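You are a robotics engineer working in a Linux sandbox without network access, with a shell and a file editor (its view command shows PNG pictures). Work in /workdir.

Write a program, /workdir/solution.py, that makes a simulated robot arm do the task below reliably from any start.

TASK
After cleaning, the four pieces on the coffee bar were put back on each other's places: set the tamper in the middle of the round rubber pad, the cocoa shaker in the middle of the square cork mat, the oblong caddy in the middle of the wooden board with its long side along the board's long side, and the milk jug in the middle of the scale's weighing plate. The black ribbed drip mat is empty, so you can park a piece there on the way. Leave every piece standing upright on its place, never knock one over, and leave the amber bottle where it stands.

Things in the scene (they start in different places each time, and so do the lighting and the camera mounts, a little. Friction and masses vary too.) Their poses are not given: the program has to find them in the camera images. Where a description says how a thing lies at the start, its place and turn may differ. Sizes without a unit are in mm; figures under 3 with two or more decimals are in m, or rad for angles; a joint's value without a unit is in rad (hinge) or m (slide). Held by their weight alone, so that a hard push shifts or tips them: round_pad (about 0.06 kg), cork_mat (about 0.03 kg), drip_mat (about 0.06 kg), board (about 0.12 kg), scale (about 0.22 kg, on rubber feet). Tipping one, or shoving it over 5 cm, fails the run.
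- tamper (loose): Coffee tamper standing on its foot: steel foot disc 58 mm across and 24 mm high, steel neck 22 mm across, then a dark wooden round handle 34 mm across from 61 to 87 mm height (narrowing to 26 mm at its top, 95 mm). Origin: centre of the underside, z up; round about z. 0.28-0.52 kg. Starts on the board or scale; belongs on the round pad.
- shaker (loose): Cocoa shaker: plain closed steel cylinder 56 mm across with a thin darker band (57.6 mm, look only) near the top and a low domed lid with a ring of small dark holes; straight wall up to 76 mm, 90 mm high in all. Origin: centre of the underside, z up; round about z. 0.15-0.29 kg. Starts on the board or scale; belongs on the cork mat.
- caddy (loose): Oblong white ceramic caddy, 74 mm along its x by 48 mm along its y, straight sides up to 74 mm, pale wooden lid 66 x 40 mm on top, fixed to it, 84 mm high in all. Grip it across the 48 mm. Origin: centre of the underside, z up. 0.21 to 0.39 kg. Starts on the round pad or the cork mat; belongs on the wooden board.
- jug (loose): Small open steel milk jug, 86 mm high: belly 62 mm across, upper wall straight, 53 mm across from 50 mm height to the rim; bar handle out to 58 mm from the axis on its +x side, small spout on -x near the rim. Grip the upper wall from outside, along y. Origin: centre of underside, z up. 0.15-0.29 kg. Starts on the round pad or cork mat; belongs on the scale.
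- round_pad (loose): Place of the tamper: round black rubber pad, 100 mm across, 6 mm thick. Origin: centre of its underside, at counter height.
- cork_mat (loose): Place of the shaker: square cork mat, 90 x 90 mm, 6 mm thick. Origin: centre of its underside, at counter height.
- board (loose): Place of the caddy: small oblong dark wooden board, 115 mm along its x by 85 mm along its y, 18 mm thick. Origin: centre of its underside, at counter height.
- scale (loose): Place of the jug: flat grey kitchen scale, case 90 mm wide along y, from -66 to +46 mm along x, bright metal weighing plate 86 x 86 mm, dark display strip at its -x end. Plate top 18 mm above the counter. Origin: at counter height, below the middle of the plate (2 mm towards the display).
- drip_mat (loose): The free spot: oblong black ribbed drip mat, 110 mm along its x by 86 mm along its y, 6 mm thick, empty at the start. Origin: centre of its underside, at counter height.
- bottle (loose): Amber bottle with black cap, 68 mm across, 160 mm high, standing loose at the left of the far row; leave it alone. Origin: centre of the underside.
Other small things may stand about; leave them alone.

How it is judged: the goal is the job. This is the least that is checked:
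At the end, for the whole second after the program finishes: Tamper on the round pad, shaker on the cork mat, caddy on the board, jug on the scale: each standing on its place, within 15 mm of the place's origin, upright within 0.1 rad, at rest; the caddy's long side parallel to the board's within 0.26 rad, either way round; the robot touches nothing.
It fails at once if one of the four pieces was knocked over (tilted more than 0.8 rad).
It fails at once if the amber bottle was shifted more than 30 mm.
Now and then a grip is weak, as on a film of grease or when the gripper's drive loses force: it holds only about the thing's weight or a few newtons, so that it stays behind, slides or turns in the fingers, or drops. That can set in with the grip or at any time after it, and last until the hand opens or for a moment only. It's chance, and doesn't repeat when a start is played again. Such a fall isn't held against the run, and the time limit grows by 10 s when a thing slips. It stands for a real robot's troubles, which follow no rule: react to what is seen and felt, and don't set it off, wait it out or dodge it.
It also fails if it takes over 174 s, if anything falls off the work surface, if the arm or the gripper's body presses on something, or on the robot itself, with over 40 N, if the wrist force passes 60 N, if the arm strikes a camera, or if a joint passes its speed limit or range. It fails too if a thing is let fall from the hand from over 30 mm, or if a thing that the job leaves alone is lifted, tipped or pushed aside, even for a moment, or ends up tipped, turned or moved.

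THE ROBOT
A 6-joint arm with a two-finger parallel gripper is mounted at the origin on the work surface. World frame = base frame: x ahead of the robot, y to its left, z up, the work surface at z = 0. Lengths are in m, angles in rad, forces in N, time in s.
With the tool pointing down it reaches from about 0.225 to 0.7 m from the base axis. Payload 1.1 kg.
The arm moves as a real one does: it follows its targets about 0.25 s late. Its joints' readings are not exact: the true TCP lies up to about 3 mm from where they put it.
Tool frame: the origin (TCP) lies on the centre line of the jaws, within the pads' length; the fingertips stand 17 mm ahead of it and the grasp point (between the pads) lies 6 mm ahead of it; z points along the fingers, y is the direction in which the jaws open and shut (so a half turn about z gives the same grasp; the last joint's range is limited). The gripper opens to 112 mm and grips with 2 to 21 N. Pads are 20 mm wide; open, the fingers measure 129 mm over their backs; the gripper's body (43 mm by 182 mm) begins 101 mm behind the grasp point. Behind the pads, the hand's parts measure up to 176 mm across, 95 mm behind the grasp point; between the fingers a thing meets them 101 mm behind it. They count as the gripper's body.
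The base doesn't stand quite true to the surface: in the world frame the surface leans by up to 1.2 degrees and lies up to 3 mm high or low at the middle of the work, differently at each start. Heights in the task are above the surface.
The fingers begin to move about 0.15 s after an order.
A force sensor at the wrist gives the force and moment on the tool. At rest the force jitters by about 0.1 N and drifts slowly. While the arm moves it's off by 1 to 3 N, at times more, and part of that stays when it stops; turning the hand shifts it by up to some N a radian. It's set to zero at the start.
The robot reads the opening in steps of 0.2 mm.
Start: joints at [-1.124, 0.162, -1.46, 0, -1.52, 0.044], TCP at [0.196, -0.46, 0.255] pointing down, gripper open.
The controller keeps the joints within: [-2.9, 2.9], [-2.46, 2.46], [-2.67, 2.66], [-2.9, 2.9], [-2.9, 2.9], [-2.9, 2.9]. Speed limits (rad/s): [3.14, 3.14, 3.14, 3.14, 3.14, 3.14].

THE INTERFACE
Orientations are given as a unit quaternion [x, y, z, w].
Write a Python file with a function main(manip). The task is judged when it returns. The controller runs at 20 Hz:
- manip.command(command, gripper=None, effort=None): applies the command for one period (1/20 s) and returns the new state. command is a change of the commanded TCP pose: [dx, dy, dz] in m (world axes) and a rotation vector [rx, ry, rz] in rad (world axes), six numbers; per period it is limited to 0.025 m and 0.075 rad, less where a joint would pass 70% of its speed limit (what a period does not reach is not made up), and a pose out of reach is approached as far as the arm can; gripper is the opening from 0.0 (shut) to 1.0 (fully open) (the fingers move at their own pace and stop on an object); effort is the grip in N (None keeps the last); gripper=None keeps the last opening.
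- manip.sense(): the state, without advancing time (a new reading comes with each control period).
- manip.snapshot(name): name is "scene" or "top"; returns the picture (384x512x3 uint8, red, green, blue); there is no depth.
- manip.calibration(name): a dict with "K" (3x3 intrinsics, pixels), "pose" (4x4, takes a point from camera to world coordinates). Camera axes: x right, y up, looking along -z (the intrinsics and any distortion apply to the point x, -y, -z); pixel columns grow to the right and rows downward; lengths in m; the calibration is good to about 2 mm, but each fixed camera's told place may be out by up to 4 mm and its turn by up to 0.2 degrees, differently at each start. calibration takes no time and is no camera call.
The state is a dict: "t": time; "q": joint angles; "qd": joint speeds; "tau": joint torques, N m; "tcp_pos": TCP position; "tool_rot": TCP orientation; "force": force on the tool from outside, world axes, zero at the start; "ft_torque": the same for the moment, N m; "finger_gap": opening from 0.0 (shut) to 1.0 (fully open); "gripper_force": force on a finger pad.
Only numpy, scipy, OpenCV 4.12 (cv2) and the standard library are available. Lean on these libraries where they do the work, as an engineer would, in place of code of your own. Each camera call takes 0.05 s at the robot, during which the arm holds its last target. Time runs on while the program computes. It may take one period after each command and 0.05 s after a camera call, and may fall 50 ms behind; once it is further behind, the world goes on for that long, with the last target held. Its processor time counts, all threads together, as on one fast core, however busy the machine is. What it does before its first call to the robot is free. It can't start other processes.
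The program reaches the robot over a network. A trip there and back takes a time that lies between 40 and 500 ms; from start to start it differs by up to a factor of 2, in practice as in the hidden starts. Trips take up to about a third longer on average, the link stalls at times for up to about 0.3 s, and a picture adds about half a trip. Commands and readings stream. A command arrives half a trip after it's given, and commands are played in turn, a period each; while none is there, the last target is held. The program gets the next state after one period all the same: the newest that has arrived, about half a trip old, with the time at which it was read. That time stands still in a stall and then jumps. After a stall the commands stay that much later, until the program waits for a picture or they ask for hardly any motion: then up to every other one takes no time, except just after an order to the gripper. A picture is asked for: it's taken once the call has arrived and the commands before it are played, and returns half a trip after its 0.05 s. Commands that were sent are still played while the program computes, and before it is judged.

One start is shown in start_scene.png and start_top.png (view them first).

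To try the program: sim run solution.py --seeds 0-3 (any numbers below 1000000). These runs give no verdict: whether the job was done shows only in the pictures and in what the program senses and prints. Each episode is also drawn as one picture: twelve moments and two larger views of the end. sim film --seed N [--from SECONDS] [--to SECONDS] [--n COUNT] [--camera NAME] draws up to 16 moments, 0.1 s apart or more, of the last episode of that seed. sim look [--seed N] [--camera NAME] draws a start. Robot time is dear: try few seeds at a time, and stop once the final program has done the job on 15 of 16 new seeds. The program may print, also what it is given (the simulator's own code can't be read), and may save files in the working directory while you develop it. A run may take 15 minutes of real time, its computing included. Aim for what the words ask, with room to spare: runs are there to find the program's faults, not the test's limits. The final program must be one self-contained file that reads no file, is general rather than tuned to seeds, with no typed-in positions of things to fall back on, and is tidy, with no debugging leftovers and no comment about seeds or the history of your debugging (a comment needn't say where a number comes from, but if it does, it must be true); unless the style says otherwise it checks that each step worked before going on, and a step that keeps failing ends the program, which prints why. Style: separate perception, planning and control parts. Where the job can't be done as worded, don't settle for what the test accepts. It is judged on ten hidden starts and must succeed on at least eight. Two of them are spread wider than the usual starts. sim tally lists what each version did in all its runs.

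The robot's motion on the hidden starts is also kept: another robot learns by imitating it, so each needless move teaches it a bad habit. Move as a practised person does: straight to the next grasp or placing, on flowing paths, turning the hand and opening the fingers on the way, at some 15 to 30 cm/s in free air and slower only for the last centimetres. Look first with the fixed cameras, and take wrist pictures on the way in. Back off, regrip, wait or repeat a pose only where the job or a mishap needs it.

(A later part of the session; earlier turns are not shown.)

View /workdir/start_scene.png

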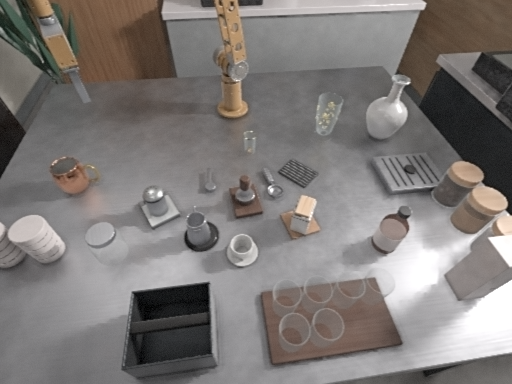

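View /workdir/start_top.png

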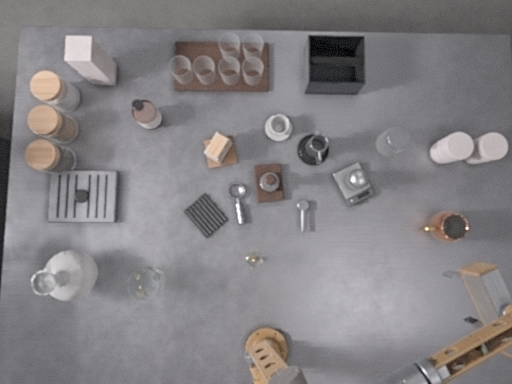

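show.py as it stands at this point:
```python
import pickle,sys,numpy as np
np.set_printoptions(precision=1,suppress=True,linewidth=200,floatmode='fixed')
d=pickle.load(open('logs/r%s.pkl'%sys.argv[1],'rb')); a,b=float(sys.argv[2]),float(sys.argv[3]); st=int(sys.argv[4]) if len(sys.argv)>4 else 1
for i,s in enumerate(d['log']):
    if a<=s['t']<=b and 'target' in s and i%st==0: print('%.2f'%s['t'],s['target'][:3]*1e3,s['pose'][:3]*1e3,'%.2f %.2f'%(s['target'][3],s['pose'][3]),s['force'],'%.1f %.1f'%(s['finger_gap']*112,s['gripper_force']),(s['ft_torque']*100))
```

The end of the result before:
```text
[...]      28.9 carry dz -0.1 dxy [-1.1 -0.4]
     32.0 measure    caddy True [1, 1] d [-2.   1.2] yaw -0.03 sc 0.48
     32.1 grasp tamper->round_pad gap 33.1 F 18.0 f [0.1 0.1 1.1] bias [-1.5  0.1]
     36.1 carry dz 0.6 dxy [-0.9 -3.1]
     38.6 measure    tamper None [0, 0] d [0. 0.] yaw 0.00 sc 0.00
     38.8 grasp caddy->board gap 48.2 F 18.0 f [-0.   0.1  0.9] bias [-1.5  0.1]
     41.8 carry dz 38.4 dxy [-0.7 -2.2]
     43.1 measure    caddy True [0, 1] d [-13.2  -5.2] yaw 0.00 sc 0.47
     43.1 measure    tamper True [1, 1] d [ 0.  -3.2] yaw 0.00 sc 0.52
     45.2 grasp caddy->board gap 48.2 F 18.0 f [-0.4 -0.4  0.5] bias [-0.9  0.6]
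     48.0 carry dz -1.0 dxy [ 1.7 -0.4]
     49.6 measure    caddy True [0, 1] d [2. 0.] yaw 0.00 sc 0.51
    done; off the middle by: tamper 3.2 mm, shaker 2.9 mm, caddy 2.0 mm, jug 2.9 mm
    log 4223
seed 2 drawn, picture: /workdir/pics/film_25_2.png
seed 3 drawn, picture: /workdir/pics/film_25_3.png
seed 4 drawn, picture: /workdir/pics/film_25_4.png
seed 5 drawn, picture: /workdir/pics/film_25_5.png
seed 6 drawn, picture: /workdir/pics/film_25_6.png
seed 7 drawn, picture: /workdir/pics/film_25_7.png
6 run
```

```bash
cd /workdir; python3 show.py 5749 37.0 40.2; echo; python3 show.py 4223 38.7 42.2; sim tally; sim film --seed 5 --from 37.5 --to 40.5 --n 12 --camera scene
```

```text
37.07 [488.1  23.9  55.0] [485.9  23.2  55.0] 1.63 1.62 [ 0.3 -0.6  0.4] 48.2 17.9 [-4.7  2.8  3.1]
37.12 [488.1  23.9  55.0] [485.9  23.2  55.0] 1.63 1.62 [ 0.4 -0.6  0.4] 48.2 17.9 [-3.2  0.4  2.2]
37.14 [488.1  23.9  55.9] [485.9  23.2  55.0] 1.63 1.62 [ 0.5 -0.3  0.3] 48.2 17.9 [-0.5 -0.5  2.0]
37.18 [488.1  23.9  56.8] [485.9  23.2  55.0] 1.63 1.62 [ 0.3 -0.6  0.5] 48.2 17.9 [1.6 0.4 1.7]
37.19 [488.1  23.9  58.7] [485.9  23.2  55.0] 1.63 1.62 [ 0.4 -0.3  0.5] 48.2 17.9 [-0.9  1.1  2.5]
37.19 [488.1  23.9  61.8] [485.9  23.2  55.0] 1.63 1.62 [ 0.4 -0.3  0.5] 48.2 17.9 [-0.9  1.1  2.5]
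37.19 [488.1  23.9  66.4] [485.9  23.2  55.0] 1.63 1.62 [ 0.4 -0.3  0.5] 48.2 17.9 [-0.9  1.1  2.5]
37.19 [488.1  23.9  72.7] [485.9  23.2  55.0] 1.63 1.62 [ 0.4 -0.3  0.5] 48.2 17.9 [-0.9  1.1  2.5]
37.47 [488.1  23.9  80.7] [485.9  23.2  55.0] 1.63 1.62 [ 0.4 -0.2  1.0] 48.2 17.9 [2.0 2.1 3.1]
37.52 [488.1  23.9  90.4] [485.9  23.2  55.0] 1.63 1.62 [ 0.5 -0.1  1.0] 48.2 17.9 [2.7 1.0 5.6]
37.57 [488.1  23.9 101.7] [485.9  23.2  55.0] 1.63 1.62 [ 0.8 -0.3  0.6] 48.2 17.9 [3.6 0.9 5.2]
37.61 [488.1  23.9 113.8] [485.9  23.2  55.0] 1.63 1.62 [ 0.2 -0.2  0.0] 48.2 17.9 [ 2.6 -0.2  5.7]
37.67 [489.5  24.6 124.5] [485.8  23.1  55.0] 1.61 1.62 [ 1.0 -0.1 -2.6] 48.2 17.9 [ -1.0 -16.7   1.4]
37.70 [493.1  26.5 133.7] [485.0  23.0  55.0] 1.59 1.62 [ 0.5 -0.3 -3.2] 48.2 17.9 [ -6.6 -12.5   4.4]
37.75 [498.7  29.3 141.1] [483.3  22.8  55.5] 1.56 1.62 [ 0.1 -0.8 -3.7] 48.2 17.9 [-6.2 -0.6  2.3]
37.81 [506.7  33.4 146.9] [481.4  22.6  57.2] 1.51 1.62 [-0.0 -0.2 -3.9] 48.2 17.9 [-5.0 -4.6  3.1]
37.84 [516.2  38.3 150.8] [480.4  22.6  58.8] 1.45 1.62 [ 0.0 -0.9 -4.8] 48.2 17.9 [-4.5 -2.0  3.5]
37.92 [525.2  42.9 152.8] [479.1  22.5  65.5] 1.38 1.62 [-0.8  0.0 -4.6] 48.2 17.9 [-5.1  7.7  1.8]
37.97 [533.6  47.1 153.7] [480.5  22.7  72.3] 1.32 1.62 [ 0.9 -0.5 -3.6] 48.2 17.9 [-5.4 -2.0  3.6]
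38.01 [541.5  51.2 154.0] [481.8  22.9  79.3] 1.26 1.62 [-0.2  0.3 -3.2] 48.2 17.9 [-4.6 -0.8  2.6]
38.07 [549.1  55.0 154.0] [483.7  23.2  89.7] 1.19 1.62 [ 0.6  0.1 -4.7] 48.2 17.9 [-4.6 -4.2  2.2]
38.10 [556.5  58.8 154.0] [484.6  23.4  95.9] 1.13 1.62 [-0.3 -0.2 -3.7] 48.2 17.9 [-3.2  0.3  1.5]
38.15 [563.8  62.6 154.0] [485.7  23.6 105.1] 1.06 1.61 [-0.5 -1.3 -3.8] 48.2 17.9 [-5.9 -5.1  1.2]
38.22 [571.1  66.3 154.0] [488.2  24.7 116.6] 1.00 1.58 [-0.9 -1.9 -4.0] 48.2 17.9 [-9.0 12.9  3.1]
38.26 [578.5  70.1 154.0] [491.8  26.2 123.5] 0.94 1.56 [ 0.0 -1.8 -2.9] 48.2 17.9 [-9.5  6.1  3.0]
38.32 [586.1  73.9 154.0] [498.7  29.0 132.9] 0.87 1.52 [ 1.4 -2.1 -3.6] 48.2 17.9 [-7.1  0.8  3.5]
38.37 [593.9  77.9 153.9] [505.3  32.1 139.1] 0.81 1.48 [ 0.7 -0.9 -3.6] 48.2 17.9 [-8.4  1.3  1.9]
38.39 [602.2  82.2 153.3] [508.7  33.9 141.6] 0.74 1.46 [ 0.8 -1.1 -4.6] 48.2 17.9 [-7.9 -1.4  3.8]
38.44 [611.1  86.7 151.9] [515.6  37.8 145.5] 0.68 1.41 [ 0.1 -0.2 -2.9] 48.2 17.9 [-0.4  1.0  3.9]
38.51 [620.8  91.7 148.9] [525.2  42.5 149.1] 0.62 1.33 [ 0.4 -0.9 -4.1] 48.2 17.9 [-3.5 -2.4  2.1]
38.57 [629.5  96.1 144.1] [533.6  46.8 151.2] 0.57 1.27 [-0.6 -2.9 -3.4] 48.2 17.9 [-6.4  0.7  3.0]
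38.62 [636.0  99.4 137.7] [540.9  50.6 152.4] 0.53 1.21 [ 0.7 -1.4 -3.6] 48.2 17.9 [-4.6  1.3  0.7]
38.67 [640.4 101.7 129.7] [548.2  54.3 153.2] 0.51 1.14 [-0.6 -0.2 -3.3] 48.2 17.9 [-5.1  0.5  2.5]
38.72 [642.5 102.7 120.0] [555.6  58.1 153.8] 0.49 1.08 [-0.4 -1.6 -3.4] 48.2 17.9 [-3.9  1.4  3.4]
38.73 [642.7 102.9 110.2] [558.1  59.3 153.9] 0.49 1.06 [-0.2 -1.3 -4.0] 48.2 17.9 [-6.6  1.1  2.6]
38.78 [642.7 102.9 101.5] [565.6  63.1 154.3] 0.49 1.00 [-1.2 -0.6 -3.7] 48.2 17.9 [-4.4 -0.2  2.3]
38.85 [642.7 102.9  94.1] [575.9  68.3 154.4] 0.49 0.91 [-1.7 -0.6 -4.7] 48.2 17.9 [-4.6  4.4  2.3]
38.91 [642.7 102.9  87.8] [585.5  73.1 154.0] 0.49 0.84 [-0.4 -0.8 -3.3] 48.2 17.9 [-5.6  3.1  3.5]
38.97 [642.7 102.9  82.8] [595.5  78.1 152.8] 0.49 0.77 [ 0.7 -0.2 -3.9] 48.2 17.9 [-3.4  1.0  2.1]
39.02 [642.7 102.9  79.0] [604.0  82.3 150.6] 0.49 0.71 [ 0.2 -0.7 -3.8] 48.2 17.9 [-3.0 -1.7  1.7]
39.06 [642.7 102.9  76.6] [610.9  85.7 147.8] 0.49 0.66 [ 0.8 -0.2 -3.1] 48.2 17.9 [-1.1 -1.8  0.4]
39.11 [642.7 102.9  75.0] [619.1  89.5 143.2] 0.49 0.62 [ 1.0 -1.6 -2.2] 48.2 17.9 [  0.4 -17.7   2.9]
39.16 [642.7 102.9  74.2] [624.7  92.5 137.5] 0.49 0.58 [ 0.0 -1.3 -2.0] 48.2 17.9 [-0.0 -5.3  0.2]
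39.21 [642.7 102.9  98.2] [628.8  94.8 130.4] 0.49 0.55 [-0.0 -0.4 -3.0] 48.2 17.9 [-3.2 -5.0  2.0]
39.24 [642.7 102.9 122.2] [630.9  96.0 125.3] 0.49 0.54 [ 0.3  0.3 -2.6] 48.2 17.9 [-1.0 -4.0  2.3]
39.30 [642.7 102.9 137.5] [633.6  97.5 116.3] 0.49 0.52 [ 0.1 -0.1 -3.4] 48.2 17.9 [-2.7  0.5  2.0]
39.35 [642.7 102.9 137.5] [635.4  98.5 109.5] 0.49 0.51 [ 0.6  0.0 -4.2] 48.2 17.9 [-1.7  2.1  2.4]
39.40 [642.7 102.9 137.5] [637.0  99.2 103.8] 0.49 0.50 [ 0.1 -0.9 -3.1] 48.2 17.9 [-3.3 -0.1  3.4]
39.47 [642.7 102.9 137.5] [638.8 100.1  96.5] 0.49 0.50 [-0.3 -0.8 -3.3] 48.2 17.9 [-2.7 -1.2  3.2]
39.50 [642.7 102.9 137.5] [639.5 100.4  93.0] 0.49 0.49 [ 0.3 -0.4 -4.1] 48.2 17.9 [-2.6 -2.7  0.9]
39.57 [642.7 102.9 137.5] [640.2 101.0  87.1] 0.49 0.49 [ 0.7 -0.2 -4.0] 48.2 17.9 [-1.9 -0.8  1.4]
39.61 [642.7 102.9 137.5] [640.1 101.3  85.6] 0.49 0.49 [ 0.4  0.1 -5.6] 48.2 17.9 [-0.9 -0.4  1.1]
39.67 [642.7 102.9 137.5] [638.6 101.2  87.8] 0.49 0.49 [-0.0  1.0 -5.0] 48.2 17.9 [-4.4 -0.5  2.7]
39.72 [642.7 102.9 137.5] [636.5 101.0  93.3] 0.49 0.49 [-0.2 -0.2 -4.5] 48.2 17.9 [-2.1  1.2  1.7]
39.77 [642.7 102.9 137.5] [636.0 100.9 101.6] 0.49 0.49 [-1.2 -0.9 -3.8] 48.2 17.9 [-3.4 15.3  2.1]
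39.82 [642.7 102.9 137.5] [637.9 101.3 110.2] 0.49 0.49 [-0.9 -0.2 -2.0] 48.7 0.1 [-1.6 -0.2  1.4]
39.87 [642.7 102.9 137.5] [639.8 101.6 119.3] 0.49 0.49 [-0.1 -0.4  1.3] 52.8 0.0 [-4.3  0.6  1.4]
39.92 [642.7 102.9 137.5] [641.3 102.0 126.4] 0.49 0.49 [-0.2 -0.7  1.8] 58.5 0.0 [-4.0 -0.5  2.9]
39.97 [642.7 103.0 138.4] [641.9 102.2 130.7] 0.49 0.49 [ 0.1 -0.4  1.2] 65.0 0.0 [-3.7 -0.4  0.6]
40.01 [642.7 103.1 139.3] [641.7 102.1 132.9] 0.49 0.49 [-0.6 -0.1  0.8] 70.5 0.0 [-2.8  0.1  1.4]
40.06 [642.5 103.9 141.0] [640.7 102.0 134.4] 0.49 0.49 [-0.4 -0.4  0.5] 77.2 0.0 [-3.1  0.8  2.4]
40.10 [642.0 105.9 143.3] [639.7 101.8 135.2] 0.49 0.49 [-0.4 -1.0 -0.2] 81.1 0.0 [-5.3  5.6  3.2]
40.16 [641.0 109.6 145.6] [639.8 101.9 135.8] 0.49 0.49 [ 0.6 -0.4 -0.3] 83.2 0.0 [-4.5 -2.3  1.4]

38.73 [680.3 113.6  55.0] [679.8 110.8  54.8] 0.69 0.68 [0.3 0.9 1.4] 48.5 1.3 [39.8 10.5  0.2]
38.77 [680.3 113.6  55.0] [679.8 110.5  54.8] 0.69 0.68 [0.0 0.4 0.7] 48.2 18.0 [17.5  4.1  1.6]
38.84 [680.3 113.6  55.0] [679.8 110.4  54.8] 0.69 0.68 [-0.0  0.1  0.9] 48.2 18.0 [10.8  1.1  0.8]
38.89 [680.3 113.6  55.9] [679.8 110.4  54.8] 0.69 0.68 [0.0 0.2 0.9] 48.2 18.0 [10.0  3.0 -0.4]
38.93 [680.3 113.6  56.8] [679.8 110.4  54.8] 0.69 0.68 [0.1 0.1 1.1] 48.2 18.0 [12.7  3.3 -0.7]
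38.99 [680.3 113.6  58.7] [679.8 110.4  54.8] 0.69 0.68 [-0.2  0.3  1.1] 48.2 18.0 [11.7  2.5  0.2]
39.03 [680.3 113.6  61.8] [679.8 110.4  54.8] 0.69 0.68 [-0.0  0.1  1.2] 48.2 18.0 [11.6  2.8 -0.9]
39.08 [680.3 113.6  66.4] [679.8 110.4  54.8] 0.69 0.68 [-0.1 -0.1  0.9] 48.2 18.0 [10.2  2.6  0.8]
39.12 [680.3 113.6  72.6] [679.8 110.4  54.8] 0.69 0.68 [-0.0  0.3  1.1] 48.2 18.0 [11.0  3.4 -1.2]
39.19 [680.3 113.6  80.5] [679.8 110.4  54.8] 0.69 0.68 [-0.1  0.3  1.0] 48.2 18.0 [11.2  2.8 -1.4]
39.23 [680.3 113.6  90.2] [679.8 110.4  54.8] 0.69 0.68 [0.1 0.1 0.8] 48.2 18.0 [10.7  1.3 -1.6]
39.29 [680.3 113.6 100.9] [679.5 110.3  54.9] 0.69 0.68 [ 0.6  0.3 -1.7] 48.2 18.0 [  2.7 -13.8   0.1]
39.33 [680.3 113.6 111.8] [678.5 110.0  55.1] 0.69 0.68 [-0.1  0.6 -2.7] 48.2 18.0 [-0.0  0.8  1.4]
39.38 [680.2 113.2 122.6] [677.0 109.7  56.3] 0.69 0.68 [-0.7 -0.2 -3.2] 48.2 18.0 [-1.3  2.7  1.2]
39.42 [679.9 112.0 133.3] [675.9 109.4  59.9] 0.68 0.68 [-0.2 -0.1 -3.2] 48.2 18.0 [-0.9  0.3 -0.1]
39.49 [679.2 109.7 144.0] [676.4 109.5  68.8] 0.68 0.68 [-0.1  0.2 -4.0] 48.2 18.0 [-0.2  0.6  2.8]
39.53 [678.1 105.9 154.3] [677.9 109.8  76.1] 0.67 0.68 [-0.1  0.4 -3.5] 48.2 18.0 [0.1 0.1 0.5]
39.58 [676.5 100.3 163.8] [680.0 110.2  85.9] 0.65 0.68 [-1.2  0.0 -3.2] 48.2 18.0 [-0.8 -0.3  0.7]
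39.63 [674.4  92.6 171.8] [681.2 110.3  95.9] 0.64 0.68 [-0.1  0.6 -2.9] 48.2 18.0 [ 2.6 -5.9  0.7]
39.69 [671.7  83.2 177.6] [681.0 109.8 107.4] 0.62 0.68 [-1.2 -1.1 -1.8] 48.2 18.0 [-0.0  1.0  1.9]
39.73 [668.6  72.2 181.3] [681.0 109.1 115.6] 0.60 0.68 [-1.0 -0.2 -1.5] 48.2 18.0 [ 3.2 -3.1  0.1]
39.79 [665.2  60.4 182.9] [680.4 107.1 127.2] 0.58 0.67 [-0.3 -1.0 -2.3] 48.2 18.0 [ 3.6 -1.1  1.1]
39.83 [661.7  48.1 183.0] [679.8 104.8 135.4] 0.55 0.67 [ 0.5  0.2 -2.4] 48.2 18.0 [ 7.1 -0.2  0.8]
39.89 [658.1  35.4 183.0] [678.6 100.1 146.3] 0.52 0.66 [ 0.1  0.1 -1.7] 48.2 18.0 [ 6.2 -1.8 -0.7]
39.93 [654.5  22.7 183.0] [677.2  95.4 153.4] 0.49 0.65 [-0.3 -0.4 -1.2] 48.2 18.0 [ 5.4 -0.6  1.4]
39.97 [650.9  10.0 183.0] [675.9  90.9 158.6] 0.46 0.64 [-0.5  0.7 -1.3] 48.2 18.0 [5.8 1.0 0.6]
40.04 [647.3  -2.8 183.0] [673.2  78.3 169.6] 0.43 0.62 [ 0.1 -0.4 -0.1] 48.0 18.0 [4.0 0.9 2.1]
40.08 [643.7 -15.5 183.0] [671.9  70.2 173.9] 0.40 0.60 [-0.0 -0.2 -0.8] 48.0 18.0 [ 3.2  1.0 -0.6]
40.13 [640.0 -28.3 183.0] [669.1  59.5 177.4] 0.36 0.58 [-1.0  0.1 -2.7] 48.0 18.0 [ 3.3 -0.8  0.7]
40.18 [636.4 -41.0 183.0] [665.4  48.0 179.5] 0.33 0.56 [-1.1  2.8 -2.0] 48.0 18.0 [1.4 0.4 1.8]
40.24 [632.8 -53.8 183.0] [660.9  34.2 181.1] 0.30 0.52 [-0.1  0.8 -0.9] 48.0 18.0 [ 0.2 -0.2  1.5]
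40.29 [629.2 -66.5 183.0] [657.2  22.0 182.1] 0.27 0.50 [-1.4 -0.2 -1.8] 48.0 18.0 [-0.3  1.2  0.6]
40.33 [625.6 -79.3 183.0] [654.0  11.7 182.7] 0.24 0.47 [-0.2 -2.2 -2.3] 48.0 18.0 [ 1.1  0.7 -0.0]
40.38 [622.0 -92.0 183.0] [650.3  -0.7 183.3] 0.21 0.44 [ 0.1 -2.7 -3.1] 48.0 18.0 [ 0.6  1.4 -0.4]
40.43 [ 618.3 -104.8  182.9] [646.6 -13.2 183.7] 0.18 0.41 [-1.3 -2.2 -3.0] 48.0 18.0 [ 0.9  0.8 -0.1]
40.48 [ 614.8 -117.4  181.6] [643.0 -25.8 183.9] 0.16 0.38 [ 0.2 -0.8 -2.8] 48.0 18.0 [0.6 0.6 1.8]
40.53 [ 611.5 -128.8  178.1] [639.5 -38.5 184.1] 0.14 0.35 [ 0.4 -0.1 -3.1] 48.0 18.0 [0.2 0.4 0.8]
40.59 [ 608.7 -138.6  172.5] [635.2 -53.2 184.3] 0.12 0.31 [-0.5 -0.0 -3.9] 48.0 18.0 [1.3 0.6 0.5]
40.62 [ 606.5 -146.4  164.8] [632.8 -61.7 184.3] 0.11 0.29 [-0.8 -0.0 -2.2] 48.0 18.0 [1.1 0.9 0.5]
40.68 [ 604.8 -152.4  155.0] [628.6 -76.5 184.3] 0.09 0.26 [-1.4 -0.3 -3.1] 48.0 18.0 [-0.3  0.6 -0.6]
40.71 [ 603.6 -156.8  142.8] [626.8 -82.8 184.1] 0.08 0.24 [-0.9  0.5 -2.9] 48.0 18.0 [0.7 1.0 0.9]
40.78 [ 603.0 -159.0  130.8] [ 621.5 -101.4  182.7] 0.08 0.20 [-0.7  0.8 -1.6] 48.0 18.0 [-2.1  2.5  0.5]
40.83 [ 602.7 -159.8  119.8] [ 618.3 -113.1  180.4] 0.07 0.18 [ 0.3  0.6 -3.2] 48.0 18.0 [-2.1  1.6  0.7]
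40.88 [ 602.7 -159.9  110.0] [ 615.2 -124.4  176.6] 0.07 0.16 [ 0.1  0.3 -3.4] 48.0 18.0 [-0.8  2.2 -0.4]
40.94 [ 602.7 -159.9  101.4] [ 611.8 -136.8  170.2] 0.07 0.13 [ 0.7 -0.5 -3.3] 48.0 18.0 [-1.9  0.8 -0.8]
40.98 [ 602.7 -159.9   94.0] [ 610.1 -143.3  165.9] 0.07 0.12 [-0.1 -1.9 -3.4] 48.0 18.0 [-22.8   5.6   0.7]
41.04 [ 602.7 -159.9   87.8] [ 607.5 -151.5  156.4] 0.07 0.10 [ 1.6 -0.8 -1.7] 48.0 18.0 [-0.8  3.7  1.9]
41.07 [ 602.7 -159.9   82.8] [ 606.9 -153.9  152.3] 0.07 0.09 [ 0.2 -0.3 -2.5] 48.0 18.0 [-4.3  0.7  0.1]
41.14 [ 602.7 -159.9   79.0] [ 605.1 -159.5  138.6] 0.07 0.08 [ 0.5 -0.6 -2.1] 48.0 18.0 [-4.0  4.1  0.9]
41.19 [ 602.7 -159.9   76.6] [ 604.2 -161.9  129.4] 0.07 0.07 [-0.1  0.1 -2.5] 48.0 18.0 [-1.4  1.5 -1.5]
41.24 [ 602.7 -159.9   75.0] [ 603.5 -163.6  120.7] 0.07 0.07 [ 0.2 -0.7 -1.4] 48.0 18.0 [-1.5  2.1  0.1]
41.28 [ 602.7 -159.9   74.2] [ 603.1 -164.7  114.0] 0.07 0.07 [ 0.2 -0.7 -1.6] 48.0 18.0 [-1.6  1.6  0.8]
41.32 [ 602.7 -159.9   98.2] [ 602.8 -165.3  109.0] 0.07 0.07 [-0.3 -0.4 -2.2] 48.0 18.0 [-0.7  3.3  0.6]
41.38 [ 602.7 -159.9  114.0] [ 602.9 -165.8  100.0] 0.07 0.06 [ 0.4 -0.4 -2.5] 48.0 18.0 [-1.0  0.5  1.7]
41.44 [ 602.7 -159.9  114.0] [ 602.8 -165.4   93.1] 0.07 0.06 [-0.0 -0.4 -3.0] 48.0 18.0 [-1.6  0.7 -0.3]
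41.49 [ 602.7 -159.9  114.0] [ 602.7 -164.6   88.3] 0.07 0.07 [ 0.4  0.2 -3.8] 48.0 18.0 [-3.1 -0.8  0.7]
41.54 [ 602.7 -159.9  114.0] [ 602.4 -163.2   86.6] 0.07 0.07 [-0.9  0.2 -4.8] 48.0 18.0 [-0.3  2.0  0.7]
41.59 [ 602.7 -159.9  114.0] [ 602.0 -161.5   88.2] 0.07 0.07 [-0.4  1.1 -2.9] 48.0 18.0 [14.6 -4.4  0.5]
41.64 [ 602.7 -159.9  114.0] [ 601.2 -161.4   90.8] 0.07 0.07 [-0.4  0.2 -4.1] 48.0 18.0 [0.5 2.2 0.5]
41.69 [ 602.7 -159.9  114.0] [ 600.7 -161.7   95.2] 0.07 0.07 [-0.8 -0.1 -1.0] 48.5 0.0 [-1.5  9.6  2.6]
41.74 [ 602.7 -159.9  114.0] [ 602.6 -162.0  101.2] 0.07 0.07 [-0.1  0.1  0.6] 52.5 0.0 [-0.2  0.9 -0.8]
41.78 [ 602.7 -159.9  114.0] [ 604.5 -161.9  105.4] 0.07 0.07 [-0.0  0.2  0.2] 57.3 0.0 [2.4 0.3 2.7]
41.84 [ 602.7 -159.9  114.9] [ 605.6 -162.5  109.1] 0.07 0.07 [ 0.4 -0.2  0.2] 64.8 0.0 [-3.7  0.7 -0.2]
41.89 [ 602.7 -159.9  115.9] [ 604.7 -162.4  110.9] 0.07 0.07 [ 0.1 -0.8 -0.1] 71.5 0.0 [-1.9  0.5  0.9]
41.91 [ 602.7 -159.9  117.8] [ 604.4 -162.2  111.2] 0.07 0.07 [-0.3  0.1 -0.1] 73.6 0.0 [-0.0  0.9 -0.2]
41.98 [ 602.7 -159.9  121.0] [ 603.0 -161.9  112.2] 0.07 0.07 [-0.0  0.1 -0.4] 81.1 0.0 [-0.7  2.3  1.3]
42.03 [ 602.7 -159.9  125.7] [ 602.5 -162.0  112.7] 0.07 0.07 [-0.2 -0.2 -0.1] 83.2 0.0 [-0.7  1.9 -0.6]
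42.09 [ 602.7 -159.9  132.1] [ 602.6 -162.2  113.4] 0.07 0.07 [-0.1 -0.0  0.0] 83.7 0.0 [-1.9  0.3  1.5]
42.14 [ 602.7 -159.9  139.8] [ 602.6 -162.3  114.1] 0.07 0.07 [ 0.1 -0.1  0.0] 83.9 0.0 [-0.9  0.4 -0.3]
42.19 [ 602.7 -159.9  146.6] [ 602.5 -162.5  115.3] 0.07 0.07 [ 0.1 -0.3  0.3] 83.9 0.0 [ 0.8 -1.4 -0.6]
version 1, grab.py: 2 runs, on seeds 0-1; peak wrist force 0 N, highest fall 0 mm, largest shift of a thing to be left alone 0 mm
version 2, grab.py: 14 runs, on seeds 2-15; peak wrist force 0 N, highest fall 0 mm, largest shift of a thing to be left alone 0 mm
version 3, probe.py: 1 runs, on seeds 0; peak wrist force 1 N, highest fall 0 mm, largest shift of a thing to be left alone 0 mm
version 4, dev.py: 2 runs, on seeds 0-1; peak wrist force 19 N, highest fall 0 mm, largest shift of a thing to be left alone 0 mm
version 5, dev.py: 6 runs, on seeds 2-7; peak wrist force 18 N, highest fall 27 mm, largest shift of a thing to be left alone 0 mm
The program as it stands hasn't run.
picture: /workdir/pics/part_0_5.png
```

```bash
cd /workdir; python3 show.py 5749 11.8 13.6 | cut -c1-110; cat > summ.py <<'E'
import pickle,sys,numpy as np
np.set_printoptions(precision=1,suppress=True,linewidth=200,floatmode='fixed')
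for tag in sys.argv[1:]:
  d=pickle.load(open('logs/r%s.pkl'%tag,'rb')); L=d['log']; print(tag)
  for n,i,j,x,th in d['ev']:
    if n=='grasp': g=x[:22]; e=(L[j-1]['pose']-L[j-1]['target'])[:3]*1e3
    if n=='carry':
        H=[s for s in L[i:j] if s['g']==0][:]
        if not H: continue
        F=np.array([s['gripper_force'] for s in H]); G=np.array([s['finger_gap']*112 for s in H]); fz=np.array([s['force'][2] for s in L[i:j]])
        print('  %5.1f'%L[i]['t'],g.ljust(22),'err',e,'F %.1f..%.1f gap %.1f..%.1f'%(F.min(),F.max(),G.min(),G.max()),'fz med %.1f max %.1f'%(np.median(fz),fz.max()),'dur %.1f'%(L[j-1]['t']-L[i]['t']),x[:28])
E
python3 summ.py 6588 1294 6608 2835 0595 5749 2199 4223
```

```text
11.81 [ 689.2 -110.5  149.2] [659.7  10.0 158.7] -1.77 -1.42 [-0.8 -0.8 -0.1] 89.0 0.0 [-0.6 -1.0 -1.3]
11.86 [ 691.1 -118.3  145.1] [663.1  -3.8 158.7] -1.77 -1.48 [-0.2 -2.0  0.8] 89.0 0.0 [-2.2 -1.8 -1.5]
11.91 [ 692.4 -123.7  139.6] [666.3 -17.3 158.7] -1.78 -1.53 [ 0.8 -1.7  0.1] 89.0 0.0 [-0.3 -2.7 -0.8]
11.95 [ 693.1 -126.4  132.9] [669.0 -28.3 158.8] -1.78 -1.56 [ 0.0 -0.5  0.1] 89.0 0.0 [ 0.5 -0.6 -0.4]
12.02 [ 693.2 -126.8  124.6] [673.1 -45.5 158.7] -1.78 -1.62 [ 0.2 -0.9  0.8] 89.0 0.0 [-1.2 -1.2 -1.5]
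12.07 [ 693.2 -126.8  114.9] [676.1 -58.0 158.4] -1.78 -1.65 [ 0.2  0.7 -0.1] 89.0 0.0 [-1.3 -0.2 -1.6]
12.12 [ 693.2 -126.8  105.8] [679.0 -70.0 157.7] -1.78 -1.68 [2.2 0.1 1.1] 89.0 0.0 [-3.8 -1.7 -2.5]
12.17 [ 693.2 -126.8   97.9] [681.7 -81.5 156.4] -1.78 -1.71 [ 0.6 -0.2  1.1] 89.0 0.0 [ 0.5 -2.2 -1.0]
12.22 [ 693.2 -126.8   91.2] [684.3 -92.3 154.3] -1.78 -1.73 [ 1.6 -0.4  2.0] 89.0 0.0 [-0.9 -4.6 -2.7]
12.26 [ 693.2 -126.8   85.7] [ 686.4 -100.9  151.7] -1.78 -1.74 [1.0 0.7 1.1] 89.0 0.0 [-4.0 -3.5 -1.0]
12.32 [ 693.2 -126.8   81.5] [ 688.9 -112.0  146.4] -1.78 -1.76 [ 0.0 -1.0  1.0] 89.0 0.0 [-15.5  -4.8  -2.0]
12.36 [ 693.2 -126.8   78.5] [ 689.5 -116.4  141.5] -1.78 -1.77 [ 0.8 -0.4  0.7] 89.0 0.0 [-3.9 -2.2  1.1]
12.41 [ 693.2 -126.8   77.1] [ 690.3 -119.5  135.0] -1.78 -1.77 [ 0.8 -0.2  0.7] 89.0 0.0 [-0.8 -3.1 -1.8]
12.43 [ 693.2 -126.8   76.0] [ 690.9 -120.8  131.8] -1.78 -1.77 [ 0.2 -0.4  0.0] 89.0 0.0 [-1.8 -2.5 -1.4]
12.51 [ 693.2 -126.8   76.0] [ 692.8 -123.5  121.4] -1.78 -1.78 [ 0.2 -0.6  0.2] 89.0 0.0 [-1.9 -1.2 -1.3]
12.54 [ 693.2 -126.8   76.0] [ 693.5 -124.2  116.2] -1.78 -1.78 [ 0.8 -0.8 -0.6] 89.0 0.0 [ 0.3 -1.3  0.4]
12.62 [ 693.2 -126.8   76.0] [ 693.8 -124.6  104.9] -1.78 -1.78 [ 0.9 -0.3 -0.0] 89.0 0.0 [-2.4 -3.4 -2.0]
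12.67 [ 693.2 -126.8   76.0] [ 693.4 -124.2   98.2] -1.78 -1.78 [ 0.4 -1.4 -0.7] 89.0 0.0 [-2.5 -2.3 -0.4]
12.71 [ 693.2 -126.8   76.0] [ 693.1 -123.6   93.4] -1.78 -1.78 [-0.3  0.1 -0.9] 89.0 0.0 [-2.1 -1.1 -2.2]
12.76 [ 693.2 -126.8   76.0] [ 692.9 -122.3   88.7] -1.78 -1.78 [ 0.9  0.2 -0.2] 89.0 0.0 [ 0.0 -0.7 -0.8]
12.81 [ 693.2 -126.8   76.0] [ 692.8 -121.8   85.0] -1.78 -1.78 [ 0.6  0.8 -0.1] 89.0 0.0 [ 6.5 -2.6 -1.6]
13.40 [ 692.8 -128.1   76.0] [ 691.8 -130.7   76.0] -1.78 -1.78 [0.0 0.4 0.1] 55.6 18.0 [ 2.8  3.5 -1.6]
13.44 [ 692.8 -128.1   76.0] [ 691.8 -130.8   76.1] -1.78 -1.78 [-0.0 -0.0  0.2] 55.6 18.0 [ 4.0  3.9 -2.1]
13.48 [ 692.8 -128.1   76.9] [ 691.9 -130.8   76.1] -1.78 -1.78 [-0.2  0.3  0.1] 55.6 18.0 [ 4.9 10.9 -1.4]
13.54 [ 692.8 -128.1   77.8] [ 691.9 -130.8   76.1] -1.78 -1.78 [-0.5  0.3  0.5] 55.6 18.0 [ 8.5 17.2 -1.7]
13.60 [ 692.8 -128.1   79.8] [ 691.9 -130.8   76.1] -1.78 -1.78 [-0.7  0.4  0.8] 55.6 18.0 [ 9.7 19.7 -1.0]
6588
    4.4 caddy->drip_mat gap 48 err [-0.5  0.2  0.7] F 18.0..18.0 gap 48.0..48.0 fz med -1.8 max 12.7 dur 4.4 dz 5.9 dxy [-0.9  0.7]
   12.2 shaker->cork_mat gap 5 err [-0.9  0.5 -0.1] F 18.0..18.0 gap 55.9..55.9 fz med -2.4 max 8.0 dur 3.0 dz -2.0 dxy [0.9 0.3]
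   19.6 caddy->board gap 48.0  err [-0.8 -0.2  0.1] F 18.0..18.0 gap 48.0..48.0 fz med -2.0 max 14.4 dur 3.9 dz -3.6 dxy [-0.8  0.2]
   26.7 tamper->drip_mat gap 3 err [-1.2 -0.7  0.3] F 18.0..18.0 gap 33.1..33.1 fz med -3.0 max 13.9 dur 4.8 dz -2.4 dxy [-0.6 -2.4]
   35.2 jug->scale gap 56.1 F  err [-0.5 -0.8 -1.2] F 17.9..18.0 gap 56.1..56.1 fz med -1.8 max 6.0 dur 3.4 dz -4.3 dxy [ 0.5 -1.1]
   42.8 tamper->round_pad gap  err [-1.5 -1.8  0.7] F 18.0..18.0 gap 33.1..33.1 fz med -3.0 max 9.3 dur 3.8 dz -1.0 dxy [-0.3 -0.4]
1294
    4.3 caddy->drip_mat gap 48 err [ 0.5 -1.5  4.9] F 18.0..18.0 gap 48.2..48.2 fz med -3.1 max 8.9 dur 2.8 dz 3.3 dxy [ 0.6 -2.3]
   10.4 shaker->cork_mat gap 5 err [-0.0 -1.0  0.2] F 18.0..18.0 gap 55.9..55.9 fz med -1.2 max 11.8 dur 4.1 dz -2.6 dxy [ 0.1 -0.8]
   18.4 jug->scale gap 55.9 F  err [-1.1 -1.9  0.0] F 17.9..18.1 gap 55.9..55.9 fz med -1.3 max 10.9 dur 2.9 dz -1.7 dxy [0.3 2.9]
   23.9 tamper->round_pad gap  err [-0.3 -0.6 -0.2] F 18.0..18.0 gap 33.1..33.1 fz med -4.2 max 17.2 dur 3.7 dz -0.5 dxy [2.9 1.5]
   31.4 caddy->board gap 48.2  err [ 0.4 -1.4  0.1] F 18.0..18.0 gap 48.2..48.2 fz med -2.8 max 8.9 dur 2.7 dz -1.3 dxy [ 2.1 -0.8]
6608
    5.1 tamper->drip_mat gap 3 err [-0.7 -0.8  0.5] F 18.0..18.0 gap 33.3..33.3 fz med -3.3 max 7.9 dur 3.7 dz -0.1 dxy [ 1.3 -1.3]
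   13.2 caddy->board gap 48.2  err [-0.2  0.9  0.1] F 17.8..17.9 gap 48.2..48.2 fz med -3.0 max 6.7 dur 3.8 dz -1.8 dxy [3.7 0.8]
   20.5 shaker->cork_mat gap 5 err [ 0.7 -2.2 -0.0] F 18.0..18.0 gap 55.9..55.9 fz med -2.0 max 6.7 dur 3.2 dz -2.5 dxy [1.7 0.6]
   26.8 jug->scale gap 55.9 F  err [-2.2 -0.2 -0.2] F 17.9..18.1 gap 55.9..55.9 fz med -1.7 max 12.5 dur 2.9 dz -0.9 dxy [-2.4 -0.7]
   34.0 tamper->round_pad gap  err [-0.8 -1.1  0.1] F 18.0..18.0 gap 33.1..33.1 fz med -3.7 max 16.0 dur 4.2 dz -0.5 dxy [ 1.3 -0.2]
2835
    4.4 caddy->drip_mat gap 48 err [-0.8  0.3  3.7] F 17.9..18.0 gap 48.2..48.2 fz med -2.5 max 8.3 dur 3.7 dz 3.8 dxy [-0.8  0.6]
   11.9 tamper->round_pad gap  err [-0.4  0.7  1.3] F 18.0..18.0 gap 33.1..33.1 fz med -2.9 max 13.6 dur 5.7 dz -2.3 dxy [-0.6  0.7]
   21.2 caddy->board gap 48.2  err [-0.1  1.1 -0.1] F 17.9..17.9 gap 48.2..48.2 fz med -2.3 max 6.5 dur 4.3 dz -2.8 dxy [-1.   0.9]
   28.4 jug->drip_mat gap 55.6 err [-1.4 -1.9 -1.1] F 17.9..18.0 gap 55.6..55.6 fz med -2.5 max 7.0 dur 4.4 dz -1.2 dxy [-0.8 -4.3]
   35.8 shaker->cork_mat gap 5 err [-2.3  1.4  0.9] F 18.0..18.0 gap 55.9..55.9 fz med -2.0 max 10.8 dur 4.3 dz -1.7 dxy [-2.2  1.3]
   44.0 jug->scale gap 55.6 F  err [-1.7 -1.0 -1.0] F 17.9..18.0 gap 55.6..55.6 fz med -2.3 max 11.6 dur 3.3 dz -3.6 dxy [-0.7 -3.4]
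0595
    5.1 shaker->drip_mat gap 5 err [1.1 1.1 4.9] F 18.0..18.0 gap 55.9..55.9 fz med -1.7 max 12.3 dur 3.3 dz 4.7 dxy [2.2 0.8]
   11.6 jug->scale gap 55.6 F  err [-0.2  0.7 -0.1] F 17.9..18.1 gap 55.6..55.6 fz med -1.3 max 9.5 dur 3.6 dz -1.3 dxy [1.  0.5]
   18.4 shaker->cork_mat gap 5 err [-2.4  1.1 -0.1] F 18.0..18.0 gap 55.9..55.9 fz med -1.6 max 7.8 dur 4.0 dz -4.3 dxy [-3.4  2.6]
   25.4 caddy->drip_mat gap 48 err [-2.5  0.4  0.1] F 18.0..18.0 gap 48.0..48.0 fz med -3.0 max 12.3 dur 3.3 dz 0.1 dxy [-3.9  1.1]
   32.6 tamper->round_pad gap  err [-1.3  0.7 -1.2] F 18.0..18.0 gap 33.1..33.1 fz med -4.6 max 14.9 dur 3.9 dz -0.1 dxy [1.1 0.8]
   39.7 caddy->board gap 48.2  err [-1.2  0.5  0.9] F 17.9..17.9 gap 48.2..48.2 fz med -3.1 max 8.9 dur 4.7 dz -4.1 dxy [-1.1  1.5]
5749
    4.6 tamper->drip_mat gap 3 err [-1.3 -2.0  2.1] F 18.0..18.0 gap 33.3..33.3 fz med -4.5 max 7.8 dur 5.0 dz -1.1 dxy [0.2 1. ]
   13.5 jug->scale gap 55.6 F  err [-0.9 -2.7  0.1] F 17.9..18.1 gap 55.6..55.6 fz med -1.8 max 15.0 dur 3.8 dz 0.0 dxy [ 1. -8.]
   21.7 tamper->round_pad gap  err [ 0.6  1.3 -0.8] F 18.0..18.0 gap 33.1..33.1 fz med -4.6 max 6.4 dur 4.8 dz -2.7 dxy [5.2 0.1]
   29.8 shaker->drip_mat gap 5 err [-0.4  0.5  0.3] F 18.0..18.0 gap 55.9..55.9 fz med -1.4 max 8.0 dur 3.5 dz -1.0 dxy [0.6 1. ]
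   37.1 caddy->board gap 48.2  err [-2.1 -0.7 -0.0] F 17.9..17.9 gap 48.2..48.2 fz med -3.4 max 1.8 dur 2.8 dz 59.4 dxy [-1.8 -1.1]
   42.9 shaker->cork_mat gap 5 err [-1.6 -0.3 -0.7] F 18.0..18.0 gap 55.9..55.9 fz med -1.8 max 14.3 dur 3.9 dz -1.5 dxy [-0.5 -0.4]
   50.0 caddy->board gap 48.2  err [ 0.1 -0.3  0.8] F 18.0..18.0 gap 48.2..48.2 fz med -3.0 max 7.5 dur 2.9 dz -0.4 dxy [2.6 0.8]
   57.0 caddy->board gap 48.2  err [-0.4  0.2  0.3] F 18.0..18.0 gap 48.2..48.2 fz med -2.9 max 7.7 dur 3.0 dz -1.3 dxy [0.6 0.3]
2199
    4.6 tamper->drip_mat gap 3 err [0.5 0.0 3.1] F 18.0..18.0 gap 33.1..33.1 fz med -3.7 max 3.9 dur 4.1 dz 0.1 dxy [ 0.8 -0.3]
   12.0 caddy->board gap 48.2  err [-0.3 -1.2  0.4] F 17.8..17.8 gap 48.2..48.2 fz med -3.4 max 10.7 dur 3.3 dz -1.0 dxy [-0.1 -0.7]
   19.3 tamper->round_pad gap  err [-0.1  0.7 -0.6] F 18.0..18.0 gap 33.1..33.1 fz med -3.7 max 10.0 dur 4.0 dz -1.4 dxy [3.4 1.7]
   26.5 jug->drip_mat gap 55.2 err [-0.3  0.5  0.3] F 17.9..18.0 gap 55.2..55.2 fz med -1.5 max 5.8 dur 3.1 dz -2.4 dxy [-0.6  0.7]
   32.8 shaker->cork_mat gap 5 err [-0.3 -3.2  0.2] F 18.0..18.0 gap 55.9..55.9 fz med -2.3 max 7.4 dur 3.4 dz -1.6 dxy [-3.5 -2.5]
   39.2 jug->scale gap 55.4 F  err [ 0.0  0.7 -0.8] F 17.9..18.0 gap 55.4..55.4 fz med -1.4 max 8.6 dur 3.9 dz -2.2 dxy [1.3 2.3]
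4223
    4.6 jug->drip_mat gap 55.4 err [0.6 0.6 5.1] F 17.9..18.1 gap 55.4..55.4 fz med -1.4 max 7.9 dur 3.9 dz 6.8 dxy [2.  1.4]
   11.7 shaker->cork_mat gap 5 err [-1.7 -1.1 -0.8] F 18.0..18.0 gap 55.9..55.9 fz med -1.4 max 10.0 dur 4.1 dz -5.0 dxy [-3.3 -2. ]
   19.6 jug->scale gap 55.9 F  err [-1.1  0.8 -0.1] F 17.9..18.1 gap 55.9..55.9 fz med -1.5 max 10.9 dur 3.4 dz -3.5 dxy [0.5 1. ]
   25.8 caddy->drip_mat gap 48 err [-0.1 -0.8  1.1] F 17.9..17.9 gap 48.2..48.2 fz med -2.3 max 6.5 dur 3.1 dz -0.1 dxy [-1.1 -0.4]
   32.2 tamper->round_pad gap  err [-0.9 -3.1 -0.3] F 18.0..18.0 gap 33.1..33.1 fz med -3.8 max 6.5 dur 3.9 dz 0.6 dxy [-0.9 -3.1]
   38.9 caddy->board gap 48.2  err [-0.5 -3.2 -0.2] F 18.0..18.0 gap 48.0..48.2 fz med -2.3 max 1.2 dur 2.9 dz 38.4 dxy [-0.7 -2.2]
   45.2 caddy->board gap 48.2  err [-0.2 -0.4  0.3] F 17.9..18.0 gap 48.2..48.2 fz med -1.9 max 6.1 dur 2.7 dz -1.0 dxy [ 1.7 -0.4]
```

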